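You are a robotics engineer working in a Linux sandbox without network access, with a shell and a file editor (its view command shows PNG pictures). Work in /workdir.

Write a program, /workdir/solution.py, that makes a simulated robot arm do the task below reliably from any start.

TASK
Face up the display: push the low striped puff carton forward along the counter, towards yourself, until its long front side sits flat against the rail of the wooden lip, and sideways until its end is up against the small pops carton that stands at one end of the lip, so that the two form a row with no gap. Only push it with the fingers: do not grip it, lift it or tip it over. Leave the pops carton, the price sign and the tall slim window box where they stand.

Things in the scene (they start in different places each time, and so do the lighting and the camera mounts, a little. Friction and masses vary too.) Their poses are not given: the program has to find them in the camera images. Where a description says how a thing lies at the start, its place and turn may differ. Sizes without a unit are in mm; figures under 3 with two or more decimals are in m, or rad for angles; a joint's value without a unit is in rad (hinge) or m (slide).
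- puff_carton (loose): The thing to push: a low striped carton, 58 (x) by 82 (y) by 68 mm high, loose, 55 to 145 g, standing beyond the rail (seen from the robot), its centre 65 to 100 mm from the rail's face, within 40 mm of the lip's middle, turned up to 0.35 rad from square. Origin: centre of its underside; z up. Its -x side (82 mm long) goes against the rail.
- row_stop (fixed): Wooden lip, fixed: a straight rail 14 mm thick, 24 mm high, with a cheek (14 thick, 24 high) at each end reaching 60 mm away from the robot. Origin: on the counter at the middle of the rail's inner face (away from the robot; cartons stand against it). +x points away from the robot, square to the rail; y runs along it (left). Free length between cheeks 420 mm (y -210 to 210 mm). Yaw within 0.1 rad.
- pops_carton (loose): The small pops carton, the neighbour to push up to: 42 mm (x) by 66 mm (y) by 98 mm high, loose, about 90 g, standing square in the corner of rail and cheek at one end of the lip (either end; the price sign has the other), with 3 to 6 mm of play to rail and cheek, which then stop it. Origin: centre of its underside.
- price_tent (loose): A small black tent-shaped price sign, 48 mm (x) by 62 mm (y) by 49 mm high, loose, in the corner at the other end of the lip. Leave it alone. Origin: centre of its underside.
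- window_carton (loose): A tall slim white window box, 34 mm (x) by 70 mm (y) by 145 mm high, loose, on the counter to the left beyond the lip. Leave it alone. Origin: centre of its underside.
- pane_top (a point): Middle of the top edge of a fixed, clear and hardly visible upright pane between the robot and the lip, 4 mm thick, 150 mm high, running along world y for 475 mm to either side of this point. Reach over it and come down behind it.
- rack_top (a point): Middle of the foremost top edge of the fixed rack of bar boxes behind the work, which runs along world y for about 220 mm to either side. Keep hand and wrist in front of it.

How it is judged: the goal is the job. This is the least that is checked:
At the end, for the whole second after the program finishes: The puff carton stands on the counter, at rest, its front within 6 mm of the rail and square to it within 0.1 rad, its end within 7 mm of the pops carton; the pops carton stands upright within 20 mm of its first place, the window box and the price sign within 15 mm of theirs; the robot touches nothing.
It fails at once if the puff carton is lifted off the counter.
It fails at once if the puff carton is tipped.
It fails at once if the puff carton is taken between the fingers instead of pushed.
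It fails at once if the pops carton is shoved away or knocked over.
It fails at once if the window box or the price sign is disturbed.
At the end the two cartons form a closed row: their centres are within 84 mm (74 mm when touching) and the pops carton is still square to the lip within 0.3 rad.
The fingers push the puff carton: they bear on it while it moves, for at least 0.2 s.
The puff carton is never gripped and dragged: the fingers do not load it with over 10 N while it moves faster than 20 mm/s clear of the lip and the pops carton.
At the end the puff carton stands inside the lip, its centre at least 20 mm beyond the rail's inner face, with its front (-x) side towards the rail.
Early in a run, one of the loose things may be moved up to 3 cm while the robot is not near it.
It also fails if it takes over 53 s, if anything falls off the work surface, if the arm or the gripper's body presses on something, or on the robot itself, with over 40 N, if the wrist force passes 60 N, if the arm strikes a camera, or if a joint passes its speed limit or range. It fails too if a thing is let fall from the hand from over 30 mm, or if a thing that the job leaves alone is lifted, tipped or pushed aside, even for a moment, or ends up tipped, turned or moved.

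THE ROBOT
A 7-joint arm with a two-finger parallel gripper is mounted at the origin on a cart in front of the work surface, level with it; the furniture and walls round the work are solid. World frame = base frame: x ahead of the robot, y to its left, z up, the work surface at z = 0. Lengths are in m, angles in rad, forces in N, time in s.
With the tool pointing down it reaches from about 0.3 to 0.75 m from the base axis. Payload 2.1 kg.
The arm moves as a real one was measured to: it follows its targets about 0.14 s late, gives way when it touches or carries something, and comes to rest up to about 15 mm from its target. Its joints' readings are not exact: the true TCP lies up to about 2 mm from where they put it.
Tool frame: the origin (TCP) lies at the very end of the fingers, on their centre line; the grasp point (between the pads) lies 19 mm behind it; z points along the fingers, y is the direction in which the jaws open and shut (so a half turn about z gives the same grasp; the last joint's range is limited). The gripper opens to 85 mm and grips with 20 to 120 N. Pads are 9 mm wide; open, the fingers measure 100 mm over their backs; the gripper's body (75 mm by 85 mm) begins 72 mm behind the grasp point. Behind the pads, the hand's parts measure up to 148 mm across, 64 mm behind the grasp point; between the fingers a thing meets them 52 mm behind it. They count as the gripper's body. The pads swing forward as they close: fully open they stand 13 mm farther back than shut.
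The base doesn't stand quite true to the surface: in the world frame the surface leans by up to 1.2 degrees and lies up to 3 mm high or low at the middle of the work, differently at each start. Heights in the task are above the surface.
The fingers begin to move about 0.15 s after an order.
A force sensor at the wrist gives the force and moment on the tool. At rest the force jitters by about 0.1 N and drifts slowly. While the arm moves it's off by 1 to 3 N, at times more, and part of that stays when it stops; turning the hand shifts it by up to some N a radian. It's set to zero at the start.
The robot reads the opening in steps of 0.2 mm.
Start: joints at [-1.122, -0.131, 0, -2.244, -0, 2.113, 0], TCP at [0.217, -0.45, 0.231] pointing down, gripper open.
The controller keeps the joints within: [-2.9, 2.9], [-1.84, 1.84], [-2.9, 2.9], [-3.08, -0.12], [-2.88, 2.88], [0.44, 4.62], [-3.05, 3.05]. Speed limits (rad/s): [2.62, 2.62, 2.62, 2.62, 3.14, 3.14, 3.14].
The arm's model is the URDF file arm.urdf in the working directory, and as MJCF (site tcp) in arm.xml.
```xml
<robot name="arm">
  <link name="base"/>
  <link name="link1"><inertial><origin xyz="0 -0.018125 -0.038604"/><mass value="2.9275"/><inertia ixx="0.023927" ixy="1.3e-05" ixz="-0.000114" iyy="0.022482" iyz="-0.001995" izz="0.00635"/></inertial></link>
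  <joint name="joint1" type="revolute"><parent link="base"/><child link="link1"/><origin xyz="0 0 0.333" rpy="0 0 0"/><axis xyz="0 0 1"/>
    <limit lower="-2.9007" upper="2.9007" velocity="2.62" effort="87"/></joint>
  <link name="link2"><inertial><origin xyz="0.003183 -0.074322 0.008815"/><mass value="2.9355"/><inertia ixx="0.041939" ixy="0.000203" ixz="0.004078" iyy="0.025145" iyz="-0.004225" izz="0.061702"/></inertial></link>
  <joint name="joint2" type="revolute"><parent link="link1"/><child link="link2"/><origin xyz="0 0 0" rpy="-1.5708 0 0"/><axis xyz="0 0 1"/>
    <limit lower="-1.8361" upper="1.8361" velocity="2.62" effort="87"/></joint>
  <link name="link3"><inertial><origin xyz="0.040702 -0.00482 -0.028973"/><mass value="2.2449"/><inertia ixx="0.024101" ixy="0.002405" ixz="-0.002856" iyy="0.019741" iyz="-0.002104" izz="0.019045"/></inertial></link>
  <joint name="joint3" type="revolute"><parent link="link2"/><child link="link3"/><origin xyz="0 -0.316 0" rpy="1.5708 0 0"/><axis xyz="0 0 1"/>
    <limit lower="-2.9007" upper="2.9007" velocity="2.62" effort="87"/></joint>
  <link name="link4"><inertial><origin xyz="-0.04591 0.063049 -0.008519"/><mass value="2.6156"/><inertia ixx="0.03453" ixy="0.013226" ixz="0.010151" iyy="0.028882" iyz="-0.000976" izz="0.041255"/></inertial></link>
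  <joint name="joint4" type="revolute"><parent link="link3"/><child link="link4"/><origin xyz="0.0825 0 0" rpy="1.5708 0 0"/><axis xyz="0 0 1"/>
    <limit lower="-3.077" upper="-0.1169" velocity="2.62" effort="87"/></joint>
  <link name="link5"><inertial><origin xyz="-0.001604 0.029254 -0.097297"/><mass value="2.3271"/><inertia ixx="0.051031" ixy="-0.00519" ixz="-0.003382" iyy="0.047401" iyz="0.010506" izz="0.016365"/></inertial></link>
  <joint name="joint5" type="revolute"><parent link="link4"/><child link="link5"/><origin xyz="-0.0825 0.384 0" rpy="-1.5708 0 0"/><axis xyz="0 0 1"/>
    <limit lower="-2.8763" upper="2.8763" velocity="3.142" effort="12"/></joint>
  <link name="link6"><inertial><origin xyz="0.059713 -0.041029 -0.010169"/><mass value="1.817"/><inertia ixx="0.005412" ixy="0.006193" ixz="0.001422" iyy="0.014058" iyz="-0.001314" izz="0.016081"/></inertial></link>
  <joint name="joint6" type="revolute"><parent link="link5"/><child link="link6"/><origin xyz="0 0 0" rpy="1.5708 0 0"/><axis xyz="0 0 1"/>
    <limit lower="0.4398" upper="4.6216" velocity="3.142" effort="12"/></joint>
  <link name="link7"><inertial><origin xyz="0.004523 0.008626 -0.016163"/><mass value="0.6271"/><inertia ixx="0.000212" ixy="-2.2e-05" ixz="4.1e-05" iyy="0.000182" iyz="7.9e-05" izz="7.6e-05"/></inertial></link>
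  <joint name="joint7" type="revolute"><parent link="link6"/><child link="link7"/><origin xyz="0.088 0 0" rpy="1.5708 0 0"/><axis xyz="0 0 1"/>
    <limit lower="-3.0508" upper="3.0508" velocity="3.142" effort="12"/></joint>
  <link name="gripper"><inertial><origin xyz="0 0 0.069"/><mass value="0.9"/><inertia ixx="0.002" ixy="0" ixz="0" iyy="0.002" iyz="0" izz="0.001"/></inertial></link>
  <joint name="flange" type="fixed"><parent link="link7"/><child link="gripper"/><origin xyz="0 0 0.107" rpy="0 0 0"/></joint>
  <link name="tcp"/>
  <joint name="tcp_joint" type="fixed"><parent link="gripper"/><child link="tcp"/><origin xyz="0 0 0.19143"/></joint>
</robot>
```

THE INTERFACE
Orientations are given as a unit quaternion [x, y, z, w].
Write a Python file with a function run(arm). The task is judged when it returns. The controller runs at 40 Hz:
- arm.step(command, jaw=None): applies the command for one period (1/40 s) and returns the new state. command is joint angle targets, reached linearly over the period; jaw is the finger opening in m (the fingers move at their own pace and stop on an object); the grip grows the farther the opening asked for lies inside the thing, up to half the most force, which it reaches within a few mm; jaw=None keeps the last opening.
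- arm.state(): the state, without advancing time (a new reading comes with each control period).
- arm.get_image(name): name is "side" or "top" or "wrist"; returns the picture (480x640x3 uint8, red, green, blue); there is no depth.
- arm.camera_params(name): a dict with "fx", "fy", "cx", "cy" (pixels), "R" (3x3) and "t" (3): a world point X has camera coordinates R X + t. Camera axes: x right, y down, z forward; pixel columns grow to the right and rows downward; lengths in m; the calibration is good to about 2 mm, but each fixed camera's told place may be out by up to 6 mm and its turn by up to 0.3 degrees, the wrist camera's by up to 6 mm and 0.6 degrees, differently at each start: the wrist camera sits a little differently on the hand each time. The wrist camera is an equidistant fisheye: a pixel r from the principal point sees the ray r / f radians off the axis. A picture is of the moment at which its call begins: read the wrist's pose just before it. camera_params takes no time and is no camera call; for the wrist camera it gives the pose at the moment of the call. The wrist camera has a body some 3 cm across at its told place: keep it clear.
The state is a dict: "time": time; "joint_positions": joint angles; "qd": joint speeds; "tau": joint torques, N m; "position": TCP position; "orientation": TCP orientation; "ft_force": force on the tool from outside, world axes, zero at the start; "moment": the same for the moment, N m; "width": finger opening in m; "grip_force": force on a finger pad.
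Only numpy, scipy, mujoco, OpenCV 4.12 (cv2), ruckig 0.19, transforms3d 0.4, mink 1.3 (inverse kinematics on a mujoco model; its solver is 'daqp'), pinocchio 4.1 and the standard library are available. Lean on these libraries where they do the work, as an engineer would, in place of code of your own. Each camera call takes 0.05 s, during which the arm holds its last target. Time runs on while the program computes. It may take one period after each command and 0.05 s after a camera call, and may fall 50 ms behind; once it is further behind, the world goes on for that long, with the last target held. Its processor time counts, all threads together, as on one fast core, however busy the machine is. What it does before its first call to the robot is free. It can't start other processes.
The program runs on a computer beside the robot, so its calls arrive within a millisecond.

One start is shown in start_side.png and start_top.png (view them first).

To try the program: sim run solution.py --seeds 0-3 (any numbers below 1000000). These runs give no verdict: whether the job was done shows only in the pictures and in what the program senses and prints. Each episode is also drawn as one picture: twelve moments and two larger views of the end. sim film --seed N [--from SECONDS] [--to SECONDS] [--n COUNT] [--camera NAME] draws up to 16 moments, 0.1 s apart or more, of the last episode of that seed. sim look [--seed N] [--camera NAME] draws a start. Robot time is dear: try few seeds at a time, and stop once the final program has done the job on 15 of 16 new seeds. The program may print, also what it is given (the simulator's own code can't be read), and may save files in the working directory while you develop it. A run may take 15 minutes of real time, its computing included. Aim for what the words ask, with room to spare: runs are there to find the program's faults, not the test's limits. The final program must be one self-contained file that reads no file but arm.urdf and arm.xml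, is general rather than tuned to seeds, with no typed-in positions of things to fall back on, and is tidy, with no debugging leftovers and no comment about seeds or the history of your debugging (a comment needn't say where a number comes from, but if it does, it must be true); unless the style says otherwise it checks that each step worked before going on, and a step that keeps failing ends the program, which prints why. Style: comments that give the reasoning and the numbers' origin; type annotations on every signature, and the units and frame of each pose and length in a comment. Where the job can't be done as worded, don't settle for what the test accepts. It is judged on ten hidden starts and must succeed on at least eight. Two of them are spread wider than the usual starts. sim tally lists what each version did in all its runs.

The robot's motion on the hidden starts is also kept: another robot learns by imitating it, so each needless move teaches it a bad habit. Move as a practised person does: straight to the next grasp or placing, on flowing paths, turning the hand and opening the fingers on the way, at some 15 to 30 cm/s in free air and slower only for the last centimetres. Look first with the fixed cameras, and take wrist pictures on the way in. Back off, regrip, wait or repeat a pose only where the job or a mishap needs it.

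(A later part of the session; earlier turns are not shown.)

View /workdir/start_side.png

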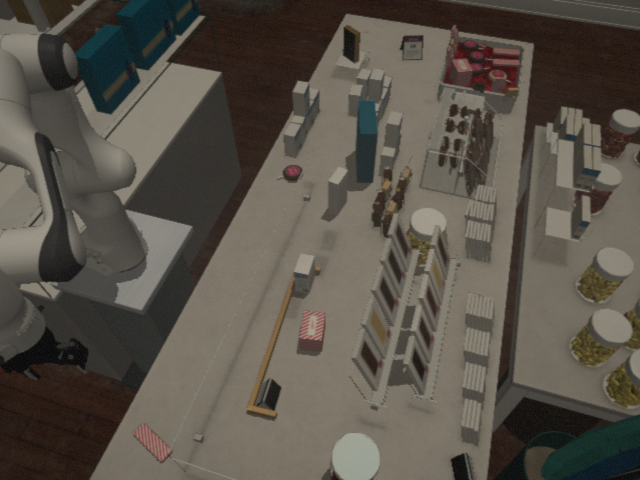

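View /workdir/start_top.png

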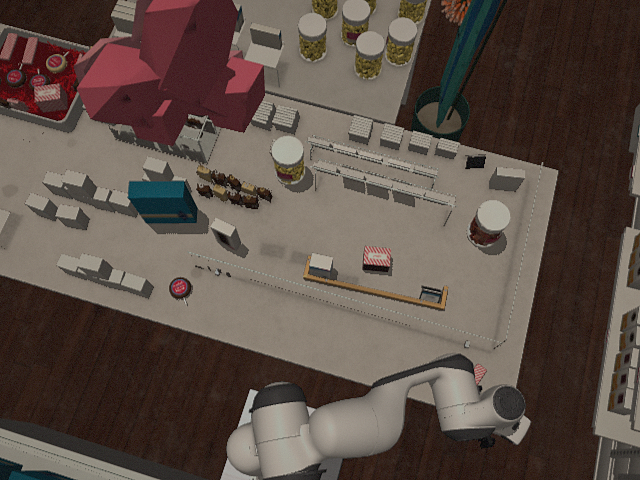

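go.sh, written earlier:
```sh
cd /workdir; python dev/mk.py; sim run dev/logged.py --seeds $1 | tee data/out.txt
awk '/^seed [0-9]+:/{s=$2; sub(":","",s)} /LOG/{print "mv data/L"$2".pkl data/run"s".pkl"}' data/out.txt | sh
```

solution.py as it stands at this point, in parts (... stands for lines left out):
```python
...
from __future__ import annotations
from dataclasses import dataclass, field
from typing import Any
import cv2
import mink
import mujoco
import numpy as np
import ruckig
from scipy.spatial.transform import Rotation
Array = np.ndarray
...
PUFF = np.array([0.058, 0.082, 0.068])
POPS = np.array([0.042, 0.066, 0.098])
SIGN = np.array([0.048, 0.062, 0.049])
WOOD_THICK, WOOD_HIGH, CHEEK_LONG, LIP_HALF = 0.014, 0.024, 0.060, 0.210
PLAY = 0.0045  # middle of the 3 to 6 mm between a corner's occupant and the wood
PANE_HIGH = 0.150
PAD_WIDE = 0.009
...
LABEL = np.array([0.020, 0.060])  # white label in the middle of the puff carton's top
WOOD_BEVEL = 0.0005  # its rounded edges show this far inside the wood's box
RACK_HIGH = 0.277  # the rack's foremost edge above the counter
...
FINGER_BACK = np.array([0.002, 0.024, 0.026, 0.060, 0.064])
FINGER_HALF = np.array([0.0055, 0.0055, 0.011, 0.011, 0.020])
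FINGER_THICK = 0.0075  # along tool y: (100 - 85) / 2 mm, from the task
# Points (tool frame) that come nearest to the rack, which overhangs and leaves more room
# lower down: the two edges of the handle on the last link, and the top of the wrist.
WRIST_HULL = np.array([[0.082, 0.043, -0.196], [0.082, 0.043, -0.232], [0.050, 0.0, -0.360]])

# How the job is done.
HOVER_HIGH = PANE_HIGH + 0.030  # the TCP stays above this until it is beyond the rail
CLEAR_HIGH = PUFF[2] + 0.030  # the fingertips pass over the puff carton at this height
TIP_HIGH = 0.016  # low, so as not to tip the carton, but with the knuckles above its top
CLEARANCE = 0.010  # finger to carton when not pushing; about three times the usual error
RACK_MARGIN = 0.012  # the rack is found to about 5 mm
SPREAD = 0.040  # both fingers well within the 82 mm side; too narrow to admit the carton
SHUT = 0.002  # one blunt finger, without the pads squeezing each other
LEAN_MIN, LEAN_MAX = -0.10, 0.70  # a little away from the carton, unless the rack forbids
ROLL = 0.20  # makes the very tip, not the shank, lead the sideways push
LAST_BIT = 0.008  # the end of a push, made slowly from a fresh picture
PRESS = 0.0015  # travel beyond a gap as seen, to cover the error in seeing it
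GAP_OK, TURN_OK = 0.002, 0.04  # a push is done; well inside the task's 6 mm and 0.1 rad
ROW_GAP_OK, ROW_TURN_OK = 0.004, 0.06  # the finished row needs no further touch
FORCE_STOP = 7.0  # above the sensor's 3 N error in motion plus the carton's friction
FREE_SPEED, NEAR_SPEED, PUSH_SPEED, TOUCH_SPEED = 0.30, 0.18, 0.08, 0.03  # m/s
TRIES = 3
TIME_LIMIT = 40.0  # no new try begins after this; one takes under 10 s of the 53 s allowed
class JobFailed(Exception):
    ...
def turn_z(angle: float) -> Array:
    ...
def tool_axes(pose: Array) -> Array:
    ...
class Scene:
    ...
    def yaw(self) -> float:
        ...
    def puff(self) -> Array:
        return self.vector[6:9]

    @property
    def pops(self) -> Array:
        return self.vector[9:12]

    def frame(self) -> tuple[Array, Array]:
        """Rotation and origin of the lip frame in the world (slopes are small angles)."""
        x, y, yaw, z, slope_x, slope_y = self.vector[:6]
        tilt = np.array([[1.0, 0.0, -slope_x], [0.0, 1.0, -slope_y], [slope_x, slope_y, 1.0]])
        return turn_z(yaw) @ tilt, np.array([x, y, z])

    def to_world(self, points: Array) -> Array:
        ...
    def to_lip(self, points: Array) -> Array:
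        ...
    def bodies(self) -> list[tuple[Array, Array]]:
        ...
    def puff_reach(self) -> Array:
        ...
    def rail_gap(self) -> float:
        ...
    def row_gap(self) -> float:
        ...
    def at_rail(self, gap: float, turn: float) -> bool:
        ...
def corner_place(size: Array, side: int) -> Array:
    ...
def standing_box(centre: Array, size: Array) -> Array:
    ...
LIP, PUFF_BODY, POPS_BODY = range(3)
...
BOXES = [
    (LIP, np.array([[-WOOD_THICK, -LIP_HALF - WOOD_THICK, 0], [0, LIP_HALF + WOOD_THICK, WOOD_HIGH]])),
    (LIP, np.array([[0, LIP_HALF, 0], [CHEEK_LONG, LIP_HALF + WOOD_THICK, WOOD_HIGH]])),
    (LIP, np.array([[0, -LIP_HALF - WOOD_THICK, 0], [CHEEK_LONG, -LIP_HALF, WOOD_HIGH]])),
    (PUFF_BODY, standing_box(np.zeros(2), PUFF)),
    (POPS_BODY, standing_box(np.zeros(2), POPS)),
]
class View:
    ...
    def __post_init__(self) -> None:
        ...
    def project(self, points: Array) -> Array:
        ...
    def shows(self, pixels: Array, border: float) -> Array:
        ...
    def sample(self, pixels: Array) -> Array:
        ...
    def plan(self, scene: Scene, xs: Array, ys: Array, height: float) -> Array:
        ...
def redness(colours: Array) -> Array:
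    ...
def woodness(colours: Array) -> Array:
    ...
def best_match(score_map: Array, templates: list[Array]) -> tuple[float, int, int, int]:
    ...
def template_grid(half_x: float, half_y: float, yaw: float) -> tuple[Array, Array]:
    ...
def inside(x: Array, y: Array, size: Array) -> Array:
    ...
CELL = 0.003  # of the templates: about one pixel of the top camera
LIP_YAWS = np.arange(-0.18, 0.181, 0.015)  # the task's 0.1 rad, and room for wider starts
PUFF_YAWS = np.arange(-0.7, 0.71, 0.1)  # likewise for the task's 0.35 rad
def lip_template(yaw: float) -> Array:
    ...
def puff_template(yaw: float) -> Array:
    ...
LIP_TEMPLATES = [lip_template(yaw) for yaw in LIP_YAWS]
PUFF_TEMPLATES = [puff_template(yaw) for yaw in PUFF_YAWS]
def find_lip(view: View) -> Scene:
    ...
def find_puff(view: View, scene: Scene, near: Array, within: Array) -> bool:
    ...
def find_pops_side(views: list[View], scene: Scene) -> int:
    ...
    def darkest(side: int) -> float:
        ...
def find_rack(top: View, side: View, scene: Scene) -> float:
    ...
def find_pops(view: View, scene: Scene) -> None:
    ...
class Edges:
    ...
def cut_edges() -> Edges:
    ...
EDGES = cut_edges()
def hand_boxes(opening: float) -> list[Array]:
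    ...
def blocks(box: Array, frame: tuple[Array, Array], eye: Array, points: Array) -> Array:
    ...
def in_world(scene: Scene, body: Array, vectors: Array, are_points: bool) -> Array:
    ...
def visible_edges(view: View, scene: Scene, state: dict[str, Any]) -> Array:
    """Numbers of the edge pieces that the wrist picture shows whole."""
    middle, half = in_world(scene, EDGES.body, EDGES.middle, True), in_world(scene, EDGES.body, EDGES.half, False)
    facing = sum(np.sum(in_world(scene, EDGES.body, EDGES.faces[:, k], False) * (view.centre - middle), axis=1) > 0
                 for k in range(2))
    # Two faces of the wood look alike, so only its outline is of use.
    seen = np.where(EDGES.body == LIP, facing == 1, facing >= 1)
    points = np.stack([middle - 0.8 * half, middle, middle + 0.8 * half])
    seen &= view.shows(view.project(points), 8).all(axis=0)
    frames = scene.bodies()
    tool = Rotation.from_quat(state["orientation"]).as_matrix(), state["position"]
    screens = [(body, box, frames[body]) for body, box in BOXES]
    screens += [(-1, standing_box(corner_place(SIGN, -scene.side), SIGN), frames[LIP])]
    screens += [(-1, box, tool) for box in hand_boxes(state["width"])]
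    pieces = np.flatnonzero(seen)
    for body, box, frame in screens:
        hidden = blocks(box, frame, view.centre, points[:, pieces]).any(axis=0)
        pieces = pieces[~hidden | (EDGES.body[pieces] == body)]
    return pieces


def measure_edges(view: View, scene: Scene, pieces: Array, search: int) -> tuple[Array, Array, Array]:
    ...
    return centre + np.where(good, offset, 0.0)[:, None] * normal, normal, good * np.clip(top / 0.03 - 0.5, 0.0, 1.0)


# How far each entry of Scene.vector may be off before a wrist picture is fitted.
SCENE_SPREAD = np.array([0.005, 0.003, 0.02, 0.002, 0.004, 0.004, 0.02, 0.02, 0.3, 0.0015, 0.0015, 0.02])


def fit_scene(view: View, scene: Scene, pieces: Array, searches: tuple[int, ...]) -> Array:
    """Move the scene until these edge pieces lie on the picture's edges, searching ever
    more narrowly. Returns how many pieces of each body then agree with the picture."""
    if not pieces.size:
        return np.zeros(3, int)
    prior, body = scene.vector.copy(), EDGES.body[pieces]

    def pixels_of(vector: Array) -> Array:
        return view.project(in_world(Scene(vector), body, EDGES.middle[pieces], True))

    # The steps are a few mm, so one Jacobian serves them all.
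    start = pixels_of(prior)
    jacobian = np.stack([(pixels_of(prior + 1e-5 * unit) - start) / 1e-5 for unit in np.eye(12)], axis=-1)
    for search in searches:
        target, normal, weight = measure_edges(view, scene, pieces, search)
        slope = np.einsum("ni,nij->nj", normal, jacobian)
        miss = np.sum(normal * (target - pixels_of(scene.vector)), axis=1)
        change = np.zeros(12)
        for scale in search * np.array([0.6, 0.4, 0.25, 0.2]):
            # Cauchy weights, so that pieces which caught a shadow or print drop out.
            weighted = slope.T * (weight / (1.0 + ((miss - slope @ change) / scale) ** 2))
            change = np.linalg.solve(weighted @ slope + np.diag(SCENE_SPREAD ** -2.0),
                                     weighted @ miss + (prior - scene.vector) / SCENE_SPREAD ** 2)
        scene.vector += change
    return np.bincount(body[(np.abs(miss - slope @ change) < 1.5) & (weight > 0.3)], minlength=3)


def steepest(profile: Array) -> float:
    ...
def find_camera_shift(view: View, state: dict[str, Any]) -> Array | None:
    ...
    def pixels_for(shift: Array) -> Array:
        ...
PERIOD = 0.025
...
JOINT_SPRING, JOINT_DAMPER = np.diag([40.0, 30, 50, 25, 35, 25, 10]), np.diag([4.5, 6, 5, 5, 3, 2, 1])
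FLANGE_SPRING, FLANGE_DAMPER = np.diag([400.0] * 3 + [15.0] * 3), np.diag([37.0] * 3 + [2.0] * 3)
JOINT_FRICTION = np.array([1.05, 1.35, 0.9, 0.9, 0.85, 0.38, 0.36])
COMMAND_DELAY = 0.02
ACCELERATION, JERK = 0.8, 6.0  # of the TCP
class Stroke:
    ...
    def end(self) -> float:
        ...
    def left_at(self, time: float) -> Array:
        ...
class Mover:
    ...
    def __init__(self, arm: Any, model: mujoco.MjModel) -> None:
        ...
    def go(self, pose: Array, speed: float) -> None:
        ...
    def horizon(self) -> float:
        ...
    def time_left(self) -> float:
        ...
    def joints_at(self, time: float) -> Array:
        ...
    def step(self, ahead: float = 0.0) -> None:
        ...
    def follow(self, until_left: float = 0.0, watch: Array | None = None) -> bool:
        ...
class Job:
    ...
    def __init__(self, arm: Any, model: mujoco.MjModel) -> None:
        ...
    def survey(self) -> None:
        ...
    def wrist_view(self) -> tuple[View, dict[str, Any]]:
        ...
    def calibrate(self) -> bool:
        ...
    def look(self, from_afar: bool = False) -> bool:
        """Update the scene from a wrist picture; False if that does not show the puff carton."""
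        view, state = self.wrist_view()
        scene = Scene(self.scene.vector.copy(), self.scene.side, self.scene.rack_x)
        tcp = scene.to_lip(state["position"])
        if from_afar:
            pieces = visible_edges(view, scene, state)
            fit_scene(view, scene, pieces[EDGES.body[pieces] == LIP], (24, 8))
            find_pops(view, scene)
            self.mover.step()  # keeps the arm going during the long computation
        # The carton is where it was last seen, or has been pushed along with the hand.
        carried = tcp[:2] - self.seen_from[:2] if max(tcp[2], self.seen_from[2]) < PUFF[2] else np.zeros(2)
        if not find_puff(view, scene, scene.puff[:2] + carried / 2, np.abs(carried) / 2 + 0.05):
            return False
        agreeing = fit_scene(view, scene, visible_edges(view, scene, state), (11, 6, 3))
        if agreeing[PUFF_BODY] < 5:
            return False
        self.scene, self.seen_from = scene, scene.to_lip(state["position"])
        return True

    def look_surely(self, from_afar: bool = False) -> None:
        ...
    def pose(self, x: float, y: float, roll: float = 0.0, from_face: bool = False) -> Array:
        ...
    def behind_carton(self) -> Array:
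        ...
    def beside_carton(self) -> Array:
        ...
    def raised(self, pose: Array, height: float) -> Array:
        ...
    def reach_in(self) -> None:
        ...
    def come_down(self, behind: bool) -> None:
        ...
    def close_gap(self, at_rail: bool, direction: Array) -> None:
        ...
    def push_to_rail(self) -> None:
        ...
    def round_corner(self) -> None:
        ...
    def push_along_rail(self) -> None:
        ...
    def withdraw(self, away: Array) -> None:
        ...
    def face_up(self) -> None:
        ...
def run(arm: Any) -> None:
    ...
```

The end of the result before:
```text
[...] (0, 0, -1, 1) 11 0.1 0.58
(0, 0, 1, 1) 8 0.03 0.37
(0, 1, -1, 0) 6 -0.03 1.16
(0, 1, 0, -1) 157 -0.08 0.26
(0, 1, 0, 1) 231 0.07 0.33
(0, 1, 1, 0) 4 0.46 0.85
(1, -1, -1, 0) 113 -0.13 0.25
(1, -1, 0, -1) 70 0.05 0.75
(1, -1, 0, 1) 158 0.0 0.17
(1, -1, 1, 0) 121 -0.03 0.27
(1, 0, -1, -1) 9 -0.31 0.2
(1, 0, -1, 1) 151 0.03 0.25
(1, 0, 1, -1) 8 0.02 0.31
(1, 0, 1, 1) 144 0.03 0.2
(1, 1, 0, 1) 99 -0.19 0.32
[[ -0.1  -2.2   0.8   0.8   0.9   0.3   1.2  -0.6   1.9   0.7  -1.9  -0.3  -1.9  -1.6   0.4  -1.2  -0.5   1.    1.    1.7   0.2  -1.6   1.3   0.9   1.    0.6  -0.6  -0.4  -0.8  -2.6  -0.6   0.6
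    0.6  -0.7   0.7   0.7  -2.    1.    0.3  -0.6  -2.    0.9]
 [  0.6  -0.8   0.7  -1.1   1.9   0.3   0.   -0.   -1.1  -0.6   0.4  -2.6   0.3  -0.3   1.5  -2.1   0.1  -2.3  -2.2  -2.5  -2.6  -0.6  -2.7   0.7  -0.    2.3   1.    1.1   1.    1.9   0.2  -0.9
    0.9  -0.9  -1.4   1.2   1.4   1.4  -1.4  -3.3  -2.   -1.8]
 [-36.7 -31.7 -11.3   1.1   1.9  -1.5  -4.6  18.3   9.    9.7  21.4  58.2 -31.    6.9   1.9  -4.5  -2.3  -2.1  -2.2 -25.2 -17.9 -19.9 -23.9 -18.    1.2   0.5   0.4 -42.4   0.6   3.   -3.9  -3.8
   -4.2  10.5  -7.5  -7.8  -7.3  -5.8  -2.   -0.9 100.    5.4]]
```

```bash
cd /workdir; python - <<'E'
s=open('solution.py').read()
a=s.index("    facing = sum("); b=s.index("    points = np.stack([middle - 0.8")
s=s[:a]+'''    to_eye = (view.centre - middle) / np.linalg.norm(view.centre - middle, axis=1, keepdims=True)
    facing = np.array([np.sum(in_world(scene, EDGES.body, EDGES.faces[:, k], False) * to_eye, axis=1) for k in range(2)])
    # Two faces of the wood look alike, so only its outline is of use. The edges of a
    # carton's face that is seen nearly edge-on would be taken for each other.
    seen = np.where(EDGES.body == LIP, facing.prod(axis=0) < 0.0, facing.max(axis=0) > 0.12)
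'''+s[b:]
s=s.replace('''searches: tuple[int, ...]) -> Array:
    """Move the scene until these edge pieces lie on the picture's edges, searching ever
    more narrowly. Returns how many pieces of each body then agree with the picture."""
    if not pieces.size:
        return np.zeros(3, int)''','''searches: tuple[int, ...]) -> Array:
    """Move the scene until these edge pieces lie on the picture's edges, searching ever
    more narrowly (pixels). Returns for each piece whether it then agrees with the picture."""
    if not pieces.size:
        return np.zeros(0, bool)''')
s=s.replace("return np.bincount(body[(np.abs(miss - slope @ change) < 1.5) & (weight > 0.3)], minlength=3)",'''return (np.abs(miss - slope @ change) < 1.5) & (weight > 0.3)


def refine(view: View, scene: Scene, state: dict[str, Any]) -> Scene | None:
    """The scene fitted to a wrist picture, or None if the puff carton does not fit. The
    template gives its yaw only to 0.1 rad, so a poor fit is tried again from either side."""
    best, best_share = None, 0.6
    for turn in (0.0, -0.06, 0.06):
        trial = scene.copy()
        trial.puff[2] += turn
        pieces = visible_edges(view, trial, state)
        agrees = fit_scene(view, trial, pieces, (11, 6, 3))[EDGES.body[pieces] == PUFF_BODY]
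        share = agrees.sum() / max(agrees.size, 10)
        if share > best_share:
            best, best_share = trial, share
        if best_share > 0.8:
            break
    return best''')
s=s.replace('''    def frame(self)''','''    def copy(self) -> Scene:
        return Scene(self.vector.copy(), self.side, self.rack_x)

    def frame(self)''')
s=s.replace("scene = Scene(self.scene.vector.copy(), self.scene.side, self.scene.rack_x)","scene = self.scene.copy()")
s=s.replace('''        agreeing = fit_scene(view, scene, visible_edges(view, scene, state), (11, 6, 3))
        if agreeing[PUFF_BODY] < 5:
            return False
        self.scene, self.seen_from = scene, scene.to_lip(state["position"])''','''        fitted = refine(view, scene, state)
        if fitted is None:
            return False
        self.scene, self.seen_from = fitted, fitted.to_lip(state["position"])''')
s=s.replace("TIP_HIGH = 0.016","TIP_HIGH = 0.018")
open('solution.py','w').write(s)
s=open('dev/replay.py').read()
s=s.replace("last=(r,","last=(np.bincount(S.EDGES.body[pc][r],minlength=3),")
open('dev/replay.py','w').write(s)
E
python dev/replay.py 7 2; cat > dev/x1.py <<'E'
_cg=Job.close_gap
def cg(self,at_rail,d):
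    _cg(self,at_rail,d)
    if not at_rail:
        for i in range(5):
            self.mover.go(self.mover.goal+np.r_[d*0.0015,0,0,0],0.02); self.mover.follow(-0.1); self.look()
Job.close_gap=cg
E
EXTRA=dev/x1.py sh dev/go.sh 9,5,10
```

```text
seed 7 [523.  147.  -60.    0.    0.    0.   76.   30.  300.   25.5 172.5   0. ]
True [-0.3 -2.   1.6]
0 1 [519.  150.  -52.2  -0.4  -1.    4.8  75.3  26.6 224.   25.5 173.6  -0.2] rel [ 54.2  -5.5 167.3] lean -0.08 gap 46.3 73.0 [32 14 13] [33 16 18]
1 1 [518.7 150.6 -52.8  -1.2  -3.3   8.4  76.1  26.  214.1  25.1 173.5  -4.1] rel [ 62.7  10.3 131.8] lean -0.08 gap 47.1 73.6 [29 15 10] [30 16 18]
2 1 [518.6 150.6 -53.    1.   -2.    9.6  75.6  24.8 219.4  25.  173.5  -4.1] rel [55.3  8.1  9.4] lean -0.10 gap 46.6 74.7 [11 15  3] [17 16  7]
3 1 [519.1 148.2 -55.5   1.   -2.5  10.8  75.2  27.4 216.3  26.2 173.    5.7] rel [42.7  7.3  8. ] lean -0.10 gap 46.2 71.6 [24 16  4] [26 16  6]
4 1 [519.2 148.1 -56.2   1.   -1.4  10.9  53.3  31.2  14.5  25.5 172.9   2. ] rel [36.7  4.5  9.3] lean -0.10 gap 24.3 67.7 [25 15  6] [25 16  7]
5 1 [519.1 147.2 -58.    0.6  -0.6  10.8  29.   31.8   8.7  25.1 172.7  -1.8] rel [36.5  4.2  9.9] lean -0.09 gap -0.0 66.9 [22 14  5] [23 15  7]
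6 1 [519.9 149.3 -62.8   1.5   1.5  12.2  28.8  75.4   0.8  25.9 173.3   1.5] rel [  8.7 -50.3   9.2] lean -0.10 gap -0.2 23.9 [28 17  8] [30 19  9]
7 1 [519.7 148.9 -61.8   1.3   3.4  13.5  29.   94.    1.1  26.2 173.3  -0. ] rel [  7.  -50.6   9.2] lean -0.10 gap -0.0 5.3 [22 17  6] [25 19  6]
8 1 [519.8 148.8 -61.5   1.1   5.3  14.6  29.1  94.1  -0.1  26.2 173.4   2.6] rel [  6.9 -50.6   9.3] lean -0.10 gap 0.1 5.3 [22 15  5] [25 18  7]
9 1 [519.8 148.5 -61.4   1.1   6.5  15.8  29.1  94.2  -1.1  26.3 173.6   0.7] rel [  6.9 -50.4   9.2] lean -0.10 gap 0.1 5.4 [21 17  6] [25 18  7]
seed 2 [ 586.   -78.   -90.     0.     0.     0.    85.    15.  -300.    25.5 -172.5    0. ]
True [-3.7  0.6  0.9]
0 1 [ 583.2  -75.2  -91.8   -5.1   -0.1    2.9   86.4   13.5 -319.1   24.8 -176.4   -3.3] rel [ 62.1 -19.7 172.2] lean 0.31 gap 57.4 115.9 [ 8 18 10] [ 9 28 18]
1 1 [ 582.4  -76.5  -95.2   -5.7   -0.4    2.9   86.7   14.4 -315.4   25.7 -176.9   -8.7] rel [ 76.   -6.9 136.1] lean 0.32 gap 57.7 117.3 [ 4 15  7] [ 4 17  7]
2 1 [ 582.4  -76.5  -95.3   -4.8   -0.9    4.5   87.    12.9 -314.7   25.7 -176.9   -8.6] rel [73.8 -7.1 26.3] lean 0.30 gap 58.0 115.8 [ 0 27  1] [ 0 30  1]
3 1 [ 581.6  -77.6  -91.3   -5.1   -0.4    5.9   87.5   14.  -320.5   25.6 -177.2   -8.6] rel [60.8 -7.4 22.4] lean 0.23 gap 58.5 117.2 [ 3 28  1] [ 3 30  2]
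4 1 [ 581.4  -78.9  -91.9   -5.6   -0.4    7.4   81.7   14.6 -258.3   25.8 -177.6  -10.1] rel [50.4 -6.4 22.7] lean 0.16 gap 52.7 118.2 [19 28  2] [19 29  2]
5 1 [ 581.2  -79.1  -92.5   -6.2    0.8    8.3   71.7   12.3 -169.    25.7 -177.6   -9.4] rel [44.7 -3.7 21.6] lean 0.09 gap 42.7 115.9 [27 24  2] [27 29  3]
6 1 [ 581.2  -78.8  -93.6   -5.5    1.2    8.4   53.8    7.5   -7.    25.6 -177.5   -9. ] rel [36.3  0.7 16.9] lean -0.03 gap 24.8 111.0 [30 12  2] [30 13  4]
7 1 [ 581.6  -78.   -95.4   -5.4    0.7    8.4   29.2    6.2   -2.3   25.3 -177.3   -5.8] rel [35.4  0.8 14.2] lean -0.10 gap 0.2 109.5 [19 16  2] [28 16  4]
8 1 [ 581.6  -80.6  -98.1   -6.9    0.5    9.9   29.4  -61.8    3.5   26.  -177.6    3.6] rel [ 8.8 50.8 16.3] lean -0.10 gap 0.4 41.7 [26 17  6] [27 19  8]
9 1 [ 582.1  -81.4  -98.2   -7.3    0.5   10.3   29.4  -90.5    1.7   26.4 -177.3    3.8] rel [ 6.8 51.  16.9] lean -0.10 gap 0.4 12.7 [24 18  7] [25 19  9]
10 1 [ 582.1  -81.7  -98.    -7.4    0.6   10.7   29.4  -90.2    2.3   26.4 -177.     3.4] rel [ 6.7 51.  16.9] lean -0.10 gap 0.4 12.8 [28 18  7] [29 18  9]
11 1 [ 582.1  -82.1  -97.9   -7.4    0.7   11.2   29.4  -89.9    2.3   26.4 -176.8    3.6] rel [ 6.7 51.  17. ] lean -0.10 gap 0.4 13.0 [29 19  8] [30 19  9]
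seed 9: ran (29.22 s, 0.09 s of it while the program computed)
  peaks (forces smoothed over 0.04 s; joint_speed as a share of its limit): {'wrist_N': 14.73, 'joint_speed': 0.31}
  printed:
    The fingertips did not show clearly; the wrist camera is used as told.
    2.54 1 [ 585.7  -22.2   49.     0.5    0.6    2.    90.5   33.7  289.7   27.1 -174.2    2.6] tcp [ 48.8  11.4 180.2] gap 61.5 133.9 F [0.5 1.2 0.9] 88ms
    3.12 1 [ 584.8  -22.3   46.5   -0.3   -1.4    2.4   91.7   32.7  294.8   26.7 -174.4    4. ] tcp [133.9  40.3 123.2] gap 62.7 133.1 F [-0.2 -0.1 -0.2] 74ms
    4.87 1 [ 584.4  -22.    46.     0.    -2.7    3.1   53.    38.6    7.9   26.5 -174.7    4.3] tcp [89.8 41.3 20.2] gap 24.0 139.3 F [0.7 0.3 0.4] 58ms
    5.44 1 [ 585.4  -22.8   46.3    0.5   -0.8    3.4   30.2   39.7   -1.9   25.8 -174.9    7.4] tcp [65.6 42.2 17.2] gap 1.2 140.6 F [ 1.8  0.6 -0.5] 21ms
    8.22 1 [ 585.7  -24.9   45.5    0.7   -4.4    2.4   30.3  -73.9    6.1   26.9 -174.9   -5. ] tcp [ 38.  -26.6  17.5] gap 1.3 27.0 F [ 0.7  1.  -0.5] 35ms
    8.87 1 [ 586.   -25.8   45.     0.9   -7.2    2.8   29.9 -100.4    4.9   27.2 -175.3   -2.9] tcp [ 35.9 -53.1  17.9] gap 0.9 1.0 F [ 0.7  1.4 -0.6] 37ms
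    9.27 1 [ 586.   -26.2   45.1    0.8  -10.     2.8   30.  -101.4    2.6   27.1 -175.9   -2.9] tcp [ 35.8 -53.6  18.1] gap 1.0 0.5 F [ 0.6  1.4 -0.3] 74ms
    9.67 1 [ 586.1  -26.4   45.1    0.5  -12.8    2.6   29.8 -101.4    0.2   27.1 -176.3    0.6] tcp [ 35.8 -53.6  18.5] gap 0.8 0.8 F [0.  2.5 0. ] 63ms
    10.07 1 [ 586.   -26.2   45.     0.5  -15.4    1.3   29.8 -101.7    1.1   26.9 -176.6   -0.3] tcp [ 35.8 -54.   18.5] gap 0.8 0.9 F [-0.3  4.9  0.8] 88ms
    10.47 1 [ 586.   -26.1   44.8    0.4  -17.3    0.2   29.7 -102.     1.7   26.7 -176.9   -1.1] tcp [ 35.9 -54.3  18.6] gap 0.7 0.9 F [-0.8  7.7  1.7] 72ms
    10.87 1 [ 585.9  -26.3   44.8    0.2  -19.1   -0.5   29.8 -102.    -0.6   26.7 -177.1   -2.1] tcp [ 36.  -54.4  18.9] gap 0.8 1.2 F [-1.  10.9  1.8] 50ms
    11.94 1 [ 585.4  -24.1   45.4   -0.9  -18.7   -0.3   33.   -95.2   85.7   26.4 -176.7   -6.5] tcp [ 34.4 -59.9 119.2] gap 4.0 7.5 F [-0.3  0.1  0.9] 69ms
    Not yet a row: the puff carton is 4.0 mm from the rail, turned 0.086 rad, 7.5 mm from the pops carton.
    12.17 1 [ 585.7  -24.7   44.9   -0.9  -17.5    0.2   33.1  -94.8   84.8   26.5 -175.9   -9.5] tcp [ 35.4 -58.9 119.7] gap 4.1 7.1 F [-0.5  1.1 -0.6] 100ms
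    12.37 1 [ 586.1  -24.    46.    -0.2  -20.     1.    32.8  -95.2   88.9   26.2 -176.3  -12.3] tcp [ 53.6 -72.2 111.9] gap 3.8 7.1 F [-0.4  1.3  0.1] 84ms
    13.22 1 [ 586.2  -24.8   47.2    1.5  -18.2    0.7   33.1  -95.    82.9   26.5 -176.2  -14.4] tcp [ 85.2 -92.9  16.9] gap 4.1 7.2 F [-1.  -0.4 -1.1] 45ms
    13.59 1 [ 586.2  -24.8   47.     1.2  -16.7    1.    33.5  -94.6   85.2   26.8 -176.   -14.1] tcp [ 79.3 -92.8  16.8] gap 4.5 7.4 F [-0.1  0.3 -0.5] 49ms
    14.04 1 [ 586.5  -24.8   45.8    1.5  -18.     1.3   33.   -94.9   87.3   26.6 -176.3  -12.9] tcp [ 73.8 -91.4  15.2] gap 4.0 7.4 F [-0.6  0.4 -0.4] 69ms
    14.44 1 [ 586.3  -24.6   47.9    1.7  -18.6    1.7   31.1  -94.6   35.2   26.4 -176.1  -13.9] tcp [ 68.9 -92.   16.3] gap 2.1 7.5 F [ 0.1 -0.1 -0.8] 48ms
    15.62 1 [ 585.5  -25.8   44.9    0.3  -20.1    0.4   30.9  -94.7   35.4   26.4 -176.3  -11.5] tcp [ 46.  -34.2  19.9] gap 1.9 7.6 F [-1.   1.1 -0.1] 32ms
    15.92 1 [ 585.9  -25.5   44.9    0.3  -21.5   -0.3   31.   -94.9   36.4   26.4 -176.5   -8.2] tcp [ 37.1 -43.4  19.3] gap 2.0 7.6 F [-0.3  0.3 -0.4] 25ms
    16.44 1 [ 585.9  -25.3   44.7    0.3  -21.9   -1.    29.6  -99.9    5.5   26.4 -176.5   -8.5] tcp [ 36.4 -51.9  19.7] gap 0.6 2.6 F [ 0.   0.5 -0.3] 65ms
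    16.79 1 [ 586.   -25.9   44.8    0.   -22.3   -0.8   29.4 -102.     0.3   26.7 -177.1   -0.8] tcp [ 36.3 -53.9  20.2] gap 0.4 1.2 F [-0.1  0.7 -0.8] 55ms
    17.19 1 [ 586.   -25.9   44.9    0.   -22.8   -1.2   29.4 -102.2   -0.2   26.6 -177.4    1.2] tcp [ 36.3 -54.2  20.2] gap 0.4 1.2 F [-0.7  2.  -0.8] 70ms
    17.59 1 [ 586.   -25.8   44.8   -0.   -23.3   -1.7   29.5 -102.3   -0.7   26.6 -177.6    1.1] tcp [ 36.4 -54.4  20.3] gap 0.5 1.3 F [-0.6  4.1 -0.4] 53ms
    17.99 1 [ 586.   -25.9   44.9   -0.   -23.7   -1.8   29.9 -102.4   -4.7   26.7 -177.8   -2.4] tcp [ 37.  -54.6  20.5] gap 0.9 1.4 F [-1.2  7.2  0.5] 66ms
    18.39 1 [ 585.9  -26.    44.9   -0.   -24.3   -1.8   30.3 -102.5   -8.7   26.8 -178.    -6.3] tcp [ 37.6 -54.8  20.6] gap 1.3 1.5 F [-1.3 10.5  1.3] 59ms
    18.79 1 [ 585.8  -26.2   44.9   -0.   -24.8   -2.2   30.7 -102.4  -12.4   26.9 -177.9   -9.6] tcp [ 38.2 -54.9  20.6] gap 1.7 1.5 F [-1.6 14.4  1.9] 55ms
    19.87 1 [ 585.2  -20.8   45.6   -0.9  -24.1   -2.8   37.8  -87.5  165.9   28.  -176.2  -24.1] tcp [ 35.6 -69.4 118.7] gap 8.8 14.7 F [-0.4  0.7  0.8] 82ms
    Not yet a row: the puff carton is 8.8 mm from the rail, turned 0.166 rad, 14.7 mm from the pops carton.
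    20.09 1 [ 585.7  -24.    44.9   -0.7  -21.9   -2.2   37.9  -84.5  166.7   28.1 -172.3  -29.4] tcp [ 37.1 -62.5 118.8] gap 8.9 13.8 F [-0.1  1.4 -0.5] 89ms
    20.27 1 [ 586.2  -25.    45.9   -0.3  -23.1   -1.2   37.8  -83.3  168.5   27.9 -171.2  -30.6] tcp [ 54.2 -67.6 113.1] gap 8.8 13.8 F [-0.1  1.1 -0.7] 78ms
    21.19 1 [ 585.6  -25.1   47.     1.4  -22.1   -1.    38.2  -83.8  167.9   28.4 -171.9  -37.8] tcp [ 91.5 -79.5  17.2] gap 9.2 14.1 F [-0.2  0.4 -1.2] 60ms
    21.59 1 [ 586.1  -24.6   46.7    1.4  -21.1   -0.7   37.1  -83.8  160.7   28.1 -172.3  -39.6] tcp [ 80.1 -79.9  16.4] gap 8.1 14.4 F [-0.3  0.5 -0.6] 58ms
    22.14 1 [ 586.   -24.7   47.2    1.3  -22.    -0.7   32.4  -80.7   71.7   28.2 -172.3  -40.5] tcp [ 71.2 -78.4  16. ] gap 3.4 17.6 F [-0.2  0.2 -0.4] 62ms
    22.52 1 [ 586.   -24.8   46.6    1.6  -22.     0.4   29.7  -78.5   -1.7   28.5 -172.7  -41.4] tcp [ 66.8 -78.3  15.8] gap 0.7 20.2 F [ 0.   0.2 -0.5] 56ms
    23.77 1 [ 585.5  -25.6   45.3    0.3  -22.     0.2   29.4  -79.    -0.3   28.4 -172.5  -32.3] tcp [ 41.6 -25.4  19.7] gap 0.4 19.5 F [-0.8  1.1 -0.6] 23ms
    24.17 1 [ 585.8  -25.3   45.     0.4  -22.3   -0.2   29.4  -93.5    0.2   28.5 -172.4  -30.6] tcp [ 37.6 -45.5  19. ] gap 0.4 4.9 F [ 0.2  0.5 -0.6] 24ms
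    24.57 1 [ 585.9  -26.1   45.1    0.3  -22.3    0.    29.3  -97.9    0.9   28.9 -173.2  -15.5] tcp [ 37.  -50.   19.2] gap 0.3 1.3 F [ 1.1  1.2 -0.4] 62ms
    24.97 1 [ 585.9  -26.3   45.     0.1  -22.5   -0.4   29.3  -98.6    1.4   29.1 -174.    -4.6] tcp [ 36.8 -50.7  19.4] gap 0.3 1.3 F [ 0.4  1.4 -0.4] 61ms
    25.37 1 [ 586.   -27.4   44.7    0.1  -22.3   -0.8   29.3  -99.6    1.8   29.2 -174.8    2.2] tcp [ 36.6 -51.7  19.5] gap 0.3 1.2 F [ 0.8  1.6 -0.3] 54ms
    25.77 1 [ 586.1  -27.7   45.1    0.1  -22.6   -0.4   29.2 -100.3    1.    29.1 -175.5    0.1] tcp [ 36.6 -52.4  19.6] gap 0.2 1.3 F [-0.   2.6 -0.7] 50ms
    26.17 1 [ 586.   -27.2   45.1    0.1  -22.9   -0.3   29.2 -100.8    1.3   29.1 -176.2   -0.4] tcp [ 36.6 -52.9  19.7] gap 0.2 1.4 F [-0.1  3.7 -0.6] 51ms
    26.57 1 [ 586.   -27.3   45.     0.1  -22.9   -1.3   29.2 -100.9    1.1   29.1 -176.3    1.4] tcp [ 36.7 -53.1  19.7] gap 0.2 1.4 F [-0.4  6.3 -0.2] 58ms
    27.64 1 [ 585.4  -25.7   45.7   -1.   -22.1   -1.5   29.5 -101.    -2.5   28.8 -176.    -1.5] tcp [ 35.3 -52.5 118.1] gap 0.5 1.0 F [-0.3  0.   0.6] 95ms
    Done: the puff carton is 0.5 mm from the rail, turned -0.003 rad, 1.0 mm from the pops carton.
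    LOG 17275078 shift [0. 0. 0.] rack 0.777 maxlean 0.34
seed 5: ran (24.77 s)
  peaks (forces smoothed over 0.04 s; joint_speed as a share of its limit): {'wrist_N': 12.04, 'joint_speed': 0.3}
  printed:
    2.33 0 [ 532.    15.   -45.     0.     0.     0.    64.   -12.  -300.    25.5 -172.5    0. ] tcp [0. 0. 0.] gap 35.0 86.5 F [-0.6 -0.5  0.7] 93ms
    2.70 1 [ 534.9   18.1  -53.7   -2.    -3.7    5.    65.6   -7.8 -321.3   26.3 -170.4   15.3] tcp [ 95.1 -17.6 133.2] gap 36.6 88.5 F [ 0.8 -0.6  0.4] 76ms
    4.10 1 [ 534.7   15.5  -53.4   -4.2   -4.9    5.6   48.8   -9.7 -188.2   26.  -171.    17. ] tcp [ 89.2 -14.4  20.5] gap 19.8 87.3 F [ 0.5 -0.5  0.3] 53ms
    4.55 1 [ 534.7   13.5  -56.4   -4.7   -3.7    6.2   32.1  -12.5  -29.5   26.5 -171.6   12.6] tcp [ 68.2 -12.3  20.8] gap 3.1 85.1 F [ 0.1 -0.3  0.7] 23ms
    4.92 1 [ 534.8   13.8  -56.7   -4.3   -2.1    6.5   28.9  -13.4    5.9   26.3 -171.5   14. ] tcp [ 64.9 -12.6  20.3] gap -0.1 84.0 F [ 0.8 -0.5 -0.1] 50ms
    6.97 1 [ 535.1   13.7  -58.4   -6.    -2.7    8.6   29.1  -76.    -1.4   26.  -171.7   12. ] tcp [ 37.7 -25.3  19.7] gap 0.1 21.7 F [ 0.5  0.4 -0.8] 19ms
    7.47 1 [ 535.5   12.   -58.4   -6.5   -2.2   10.7   29.2  -96.9    2.1   26.  -172.3   -0.1] tcp [ 36.4 -46.3  20.2] gap 0.2 1.4 F [ 0.1 -0.1 -0. ] 20ms
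    7.88 1 [ 535.4   11.2  -58.    -6.5   -2.    12.    29.1  -97.     1.8   26.1 -172.6   -0.8] tcp [ 36.4 -46.4  20.3] gap 0.1 1.6 F [ 0.2  0.2 -0.2] 58ms
    8.28 1 [ 535.4   10.9  -57.9   -6.3   -1.7   13.    29.3  -97.2   -0.8   26.2 -172.7   -2.6] tcp [ 36.6 -46.9  20.2] gap 0.3 1.4 F [-0.2  1.4 -0.1] 47ms
    8.68 1 [ 535.4   10.9  -57.9   -6.2   -1.3   13.8   29.4  -97.3   -0.9   26.3 -172.7   -2. ] tcp [ 36.7 -47.1  20.1] gap 0.4 1.4 F [0.  3.1 0.7] 59ms
    9.07 1 [ 535.4   10.9  -57.8   -6.1   -1.3   14.3   29.5  -97.2   -1.8   26.3 -172.7   -3.1] tcp [ 36.9 -47.3  20. ] gap 0.5 1.5 F [-0.4  5.3  2. ] 50ms
    9.47 1 [ 535.3   10.8  -57.7   -6.1   -1.4   14.8   29.7  -97.2   -4.    26.4 -172.8   -4.3] tcp [ 37.2 -47.3  20. ] gap 0.7 1.5 F [-0.1  8.1  2.1] 64ms
    10.55 1 [ 535.3   14.2  -57.5   -6.6   -1.5   14.9   32.7  -84.1    1.7   26.3 -172.1   -1.6] tcp [ 34.8 -49.3 118.5] gap 3.7 14.0 F [-0.2  0.2  1. ] 72ms
    Not yet a row: the puff carton is 3.7 mm from the rail, turned 0.002 rad, 14.0 mm from the pops carton.
    10.78 1 [ 535.5   17.7  -57.7   -6.7   -0.7   15.7   32.8  -87.5    0.6   26.6 -175.5   -1.7] tcp [ 35.4 -51.4 118.7] gap 3.8 14.0 F [-0.2 -0.9  0.5] 102ms
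    10.88 1 [ 535.4   18.2  -57.6   -6.    -1.1   16.7   32.8  -87.9   -1.4   26.5 -175.7   -1.6] tcp [ 38.8 -45.6 113. ] gap 3.8 13.8 F [-0.  -0.5  0.4] 87ms
    11.78 1 [ 535.1   17.4  -58.6   -5.1   -3.3   16.3   32.8  -88.3   -3.1   26.5 -176.    -4.7] tcp [ 45.5 -32.3  17.3] gap 3.8 13.6 F [ 0.  -0.  -0.4] 67ms
    12.12 1 [ 535.5   17.   -57.8   -5.4   -2.6   16.3   29.2  -97.8   -0.4   26.7 -176.     1.9] tcp [ 37.1 -47.4  17. ] gap 0.2 4.3 F [ 0.3 -0.4 -0. ] 28ms
    12.55 1 [ 535.6   15.2  -57.7   -5.6   -2.2   16.7   29.2 -101.1    0.2   26.6 -176.5   -0.6] tcp [ 37.2 -51.   17.1] gap 0.2 1.3 F [0.2 0.2 0.2] 83ms
    12.95 1 [ 535.6   15.7  -57.7   -5.6   -1.8   17.2   29.2 -101.7    0.1   26.6 -176.9   -1.9] tcp [ 37.2 -51.5  17.1] gap 0.2 1.3 F [-0.1  0.9  0.7] 67ms
    13.35 1 [ 535.6   15.8  -57.7   -5.6   -1.5   17.5   29.3 -101.9   -0.8   26.7 -177.4   -2.1] tcp [ 37.2 -51.9  17.1] gap 0.3 1.5 F [-0.3  2.4  1.1] 51ms
    13.75 1 [ 535.6   15.9  -57.7   -5.6   -1.4   17.3   29.4 -102.    -1.4   26.7 -177.5   -2.9] tcp [ 37.4 -52.1  17.2] gap 0.4 1.5 F [-0.   4.6  0.5] 60ms
    14.15 1 [ 535.6   15.8  -57.8   -5.7   -1.2   17.2   29.5 -102.1   -1.6   26.8 -177.7   -2.9] tcp [ 37.4 -52.3  17.2] gap 0.5 1.6 F [0.2 7.3 1. ] 59ms
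    14.55 1 [ 535.5   15.9  -57.7   -5.5   -1.    17.2   29.5 -102.4   -2.5   26.8 -177.7   -3.4] tcp [ 37.5 -52.6  17.2] gap 0.5 1.4 F [ 0.3 10.7  1.1] 61ms
    15.62 1 [ 535.6   19.5  -57.4   -6.1   -2.3   16.    35.6  -89.9  126.2   28.2 -176.1   -4.7] tcp [ 34.3 -58.8 118.2] gap 6.6 12.2 F [-0.3 -0.2  0.5] 75ms
    Not yet a row: the puff carton is 6.6 mm from the rail, turned 0.126 rad, 12.2 mm from the pops carton.
    15.88 1 [ 535.6   18.1  -58.    -6.    -2.    16.6   35.8  -88.4  128.4   28.4 -175.1   -7. ] tcp [ 37.1 -56.9 119.3] gap 6.8 12.7 F [-0.9  0.6 -0. ] 73ms
    16.02 1 [ 535.6   18.3  -57.    -5.3   -2.4   17.9   36.   -88.   124.9   28.2 -174.5   -6. ] tcp [ 52.9 -65.7 113.2] gap 7.0 12.5 F [-0.2 -0.3  0.7] 65ms
    16.88 1 [ 535.6   18.   -55.6   -5.    -2.8   18.7   36.3  -87.5  120.8   28.5 -174.5  -10.6] tcp [ 87.1 -85.2  18.6] gap 7.3 13.0 F [-0.1 -0.8 -0.5] 46ms
    17.25 1 [ 535.7   18.   -56.7   -5.    -2.9   19.7   36.2  -87.6  132.2   28.6 -174.7  -14.6] tcp [ 77.8 -84.5  17. ] gap 7.2 13.1 F [-0.1 -0.7  0.2] 57ms
    17.77 1 [ 535.9   18.1  -57.5   -4.8   -3.    19.5   31.9  -86.    54.5   28.5 -174.8   -8.9] tcp [ 69.  -84.1  18.4] gap 2.9 14.8 F [-0.  -0.7 -0.3] 66ms
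    18.15 1 [ 536.    18.4  -57.6   -4.5   -2.4   19.4   29.6  -85.     5.2   28.4 -174.9   -7. ] tcp [ 65.1 -84.6  17.5] gap 0.6 15.9 F [ 0.1 -1.1  0.2] 51ms
    19.35 1 [ 535.1   17.2  -58.3   -4.8   -3.7   19.2   29.2  -85.4   -0.4   28.5 -175.2  -11.2] tcp [ 43.6 -27.8  17.7] gap 0.2 15.8 F [-0.   0.4 -0.1] 21ms
    19.65 1 [ 535.4   16.8  -57.4   -5.    -2.9   19.3   29.1  -94.1   -2.3   28.6 -175.1   -8. ] tcp [ 37.9 -43.7  18.9] gap 0.1 7.0 F [ 0.6 -0.3  0.2] 21ms
    20.12 1 [ 535.5   15.9  -57.4   -5.2   -2.3   20.1   29.1 -100.2    2.4   29.  -175.7   -0.3] tcp [ 37.8 -50.4  19. ] gap 0.1 1.4 F [0.  0.1 0.9] 64ms
    20.52 1 [ 535.5   15.   -57.6   -5.2   -2.    20.1   29.2 -100.5    1.3   29.  -175.9   -0.2] tcp [ 37.8 -50.6  19. ] gap 0.2 1.4 F [0.3 0.7 0.6] 57ms
    20.93 1 [ 535.5   14.6  -57.4   -5.3   -2.    19.6   29.2 -100.5    1.2   29.  -176.    -0.4] tcp [ 37.8 -50.7  19.1] gap 0.2 1.5 F [0.2 2.3 1.1] 53ms
    21.32 1 [ 535.5   15.1  -57.5   -5.4   -1.7   19.6   29.3 -101.     0.2   29.1 -176.5   -1.1] tcp [ 37.9 -51.3  19.1] gap 0.3 1.5 F [0.  3.9 2.9] 65ms
    21.73 1 [ 535.5   15.5  -57.6   -5.3   -1.7   20.    29.4 -101.5    0.3   29.1 -177.    -1.6] tcp [ 38.1 -52.   19. ] gap 0.4 1.5 F [-0.5  7.   4.2] 69ms
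    22.12 1 [ 535.4   15.6  -57.6   -5.3   -1.8   19.7   29.5 -101.7   -2.2   29.2 -177.3   -2.5] tcp [ 38.3 -52.3  19.1] gap 0.5 1.5 F [-0.1 10.5  4.4] 60ms
    23.20 1 [ 535.6   19.3  -57.4   -6.    -2.4   18.5   34.2  -99.6    0.7   30.4 -175.7   -1. ] tcp [ 35.1 -56.  118.4] gap 5.2 2.0 F [-0.3 -0.2  1. ] 75ms
    Not yet a row: the puff carton is 5.2 mm from the rail, turned 0.001 rad, 2.0 mm from the pops carton.
    Stopped: repeated pushes have not closed the row.
    LOG 17245070 shift [ 4.6  1.  -1.3] rack 0.764 maxlean 0.00
seed 10: ran (12.58 s, 0.06 s of it while the program computed)
  peaks (forces smoothed over 0.04 s; joint_speed as a share of its limit): {'wrist_N': 11.64, 'joint_speed': 0.24}
  printed:
    2.08 1 [ 584.2 -132.2  -76.6   -2.3    0.2   -0.1   83.5  -30.6  235.5   26.9  173.1   -4.1] tcp [ 42.9 -38.5 181.9] gap 54.5 129.7 F [1.1 0.8 0.3] 93ms
    2.55 1 [ 584.4 -131.3  -77.    -3.5    1.8    2.    84.1  -31.7  243.4   27.4  173.4   -1.3] tcp [121.4 -26.  127.1] gap 55.1 131.1 F [ 0.8 -0.3  0.3] 84ms
    4.15 1 [ 583.4 -130.8  -76.5   -4.1    1.5    2.2   54.8  -26.3    1.    26.9  173.5   -3.5] tcp [ 90.3 -24.7  21.6] gap 25.8 125.8 F [0.6 0.2 0. ] 50ms
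    4.80 1 [ 583.5 -130.7  -75.9   -3.5    1.1    2.    29.7  -27.5   -0.5   25.6  173.5  -11.7] tcp [ 64.3 -26.1  18.2] gap 0.7 126.9 F [ 1.  -0.9 -0.6] 22ms
    7.38 1 [ 583.7 -130.3  -76.9   -3.    -2.4    3.2   29.9   77.5   -4.4   27.1  173.6    3.8] tcp [37.6 26.9 17.6] gap 0.9 22.1 F [ 0.1 -0.9  0.1] 20ms
    7.88 1 [ 583.6 -129.   -76.5   -2.8   -4.9    2.9   29.8   99.1   -4.7   27.2  174.6    7.6] tcp [36.9 48.5 17.4] gap 0.8 1.5 F [ 0.3 -1.   0.2] 24ms
    8.28 1 [ 583.5 -129.3  -76.6   -2.8   -7.2    2.8   29.8   99.7   -3.    27.1  175.2    7.4] tcp [36.9 49.1 17.5] gap 0.8 1.5 F [-0.3 -1.5 -0. ] 78ms
    8.68 1 [ 583.5 -129.8  -76.9   -2.9   -9.4    2.9   29.6  100.2   -2.7   26.9  175.8    7.1] tcp [36.9 49.7 17.6] gap 0.6 1.7 F [-0.5 -3.1  0.8] 54ms
    9.07 1 [ 583.4 -129.9  -76.7   -3.   -11.4    3.2   29.8  100.5   -0.2   27.   176.4    7.6] tcp [37.2 50.  17.8] gap 0.8 1.9 F [-0.8 -5.4  1.4] 50ms
    9.47 1 [ 583.4 -130.3  -76.5   -3.   -12.6    4.1   30.2  101.1    3.8   27.   176.7    8.3] tcp [37.7 50.6 17.8] gap 1.2 1.6 F [-0.9 -8.3  0.9] 55ms
    9.88 1 [ 583.4 -130.1  -76.4   -3.3  -13.7    4.9   30.3  101.2    4.8   27.1  177.1    9.4] tcp [37.9 50.7 18.1] gap 1.3 1.9 F [ -1.1 -11.4   1.2] 55ms
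    10.95 1 [ 583.4 -132.3  -74.7   -4.   -13.6    5.8   30.6   98.4   -3.6   26.9  176.     3.1] tcp [ 33.7  58.2 118.2] gap 1.6 3.6 F [-0.2 -0.1  0.8] 67ms
    Done: the puff carton is 1.6 mm from the rail, turned -0.004 rad, 3.6 mm from the pops carton.
    LOG 17206055 shift [-2.4 -4.2 -0.4] rack 0.775 maxlean 0.26
seed 5 drawn, picture: /workdir/pics/film_31_5.png
seed 9 drawn, picture: /workdir/pics/film_31_9.png
seed 10 drawn, picture: /workdir/pics/film_31_10.png
3 run
```

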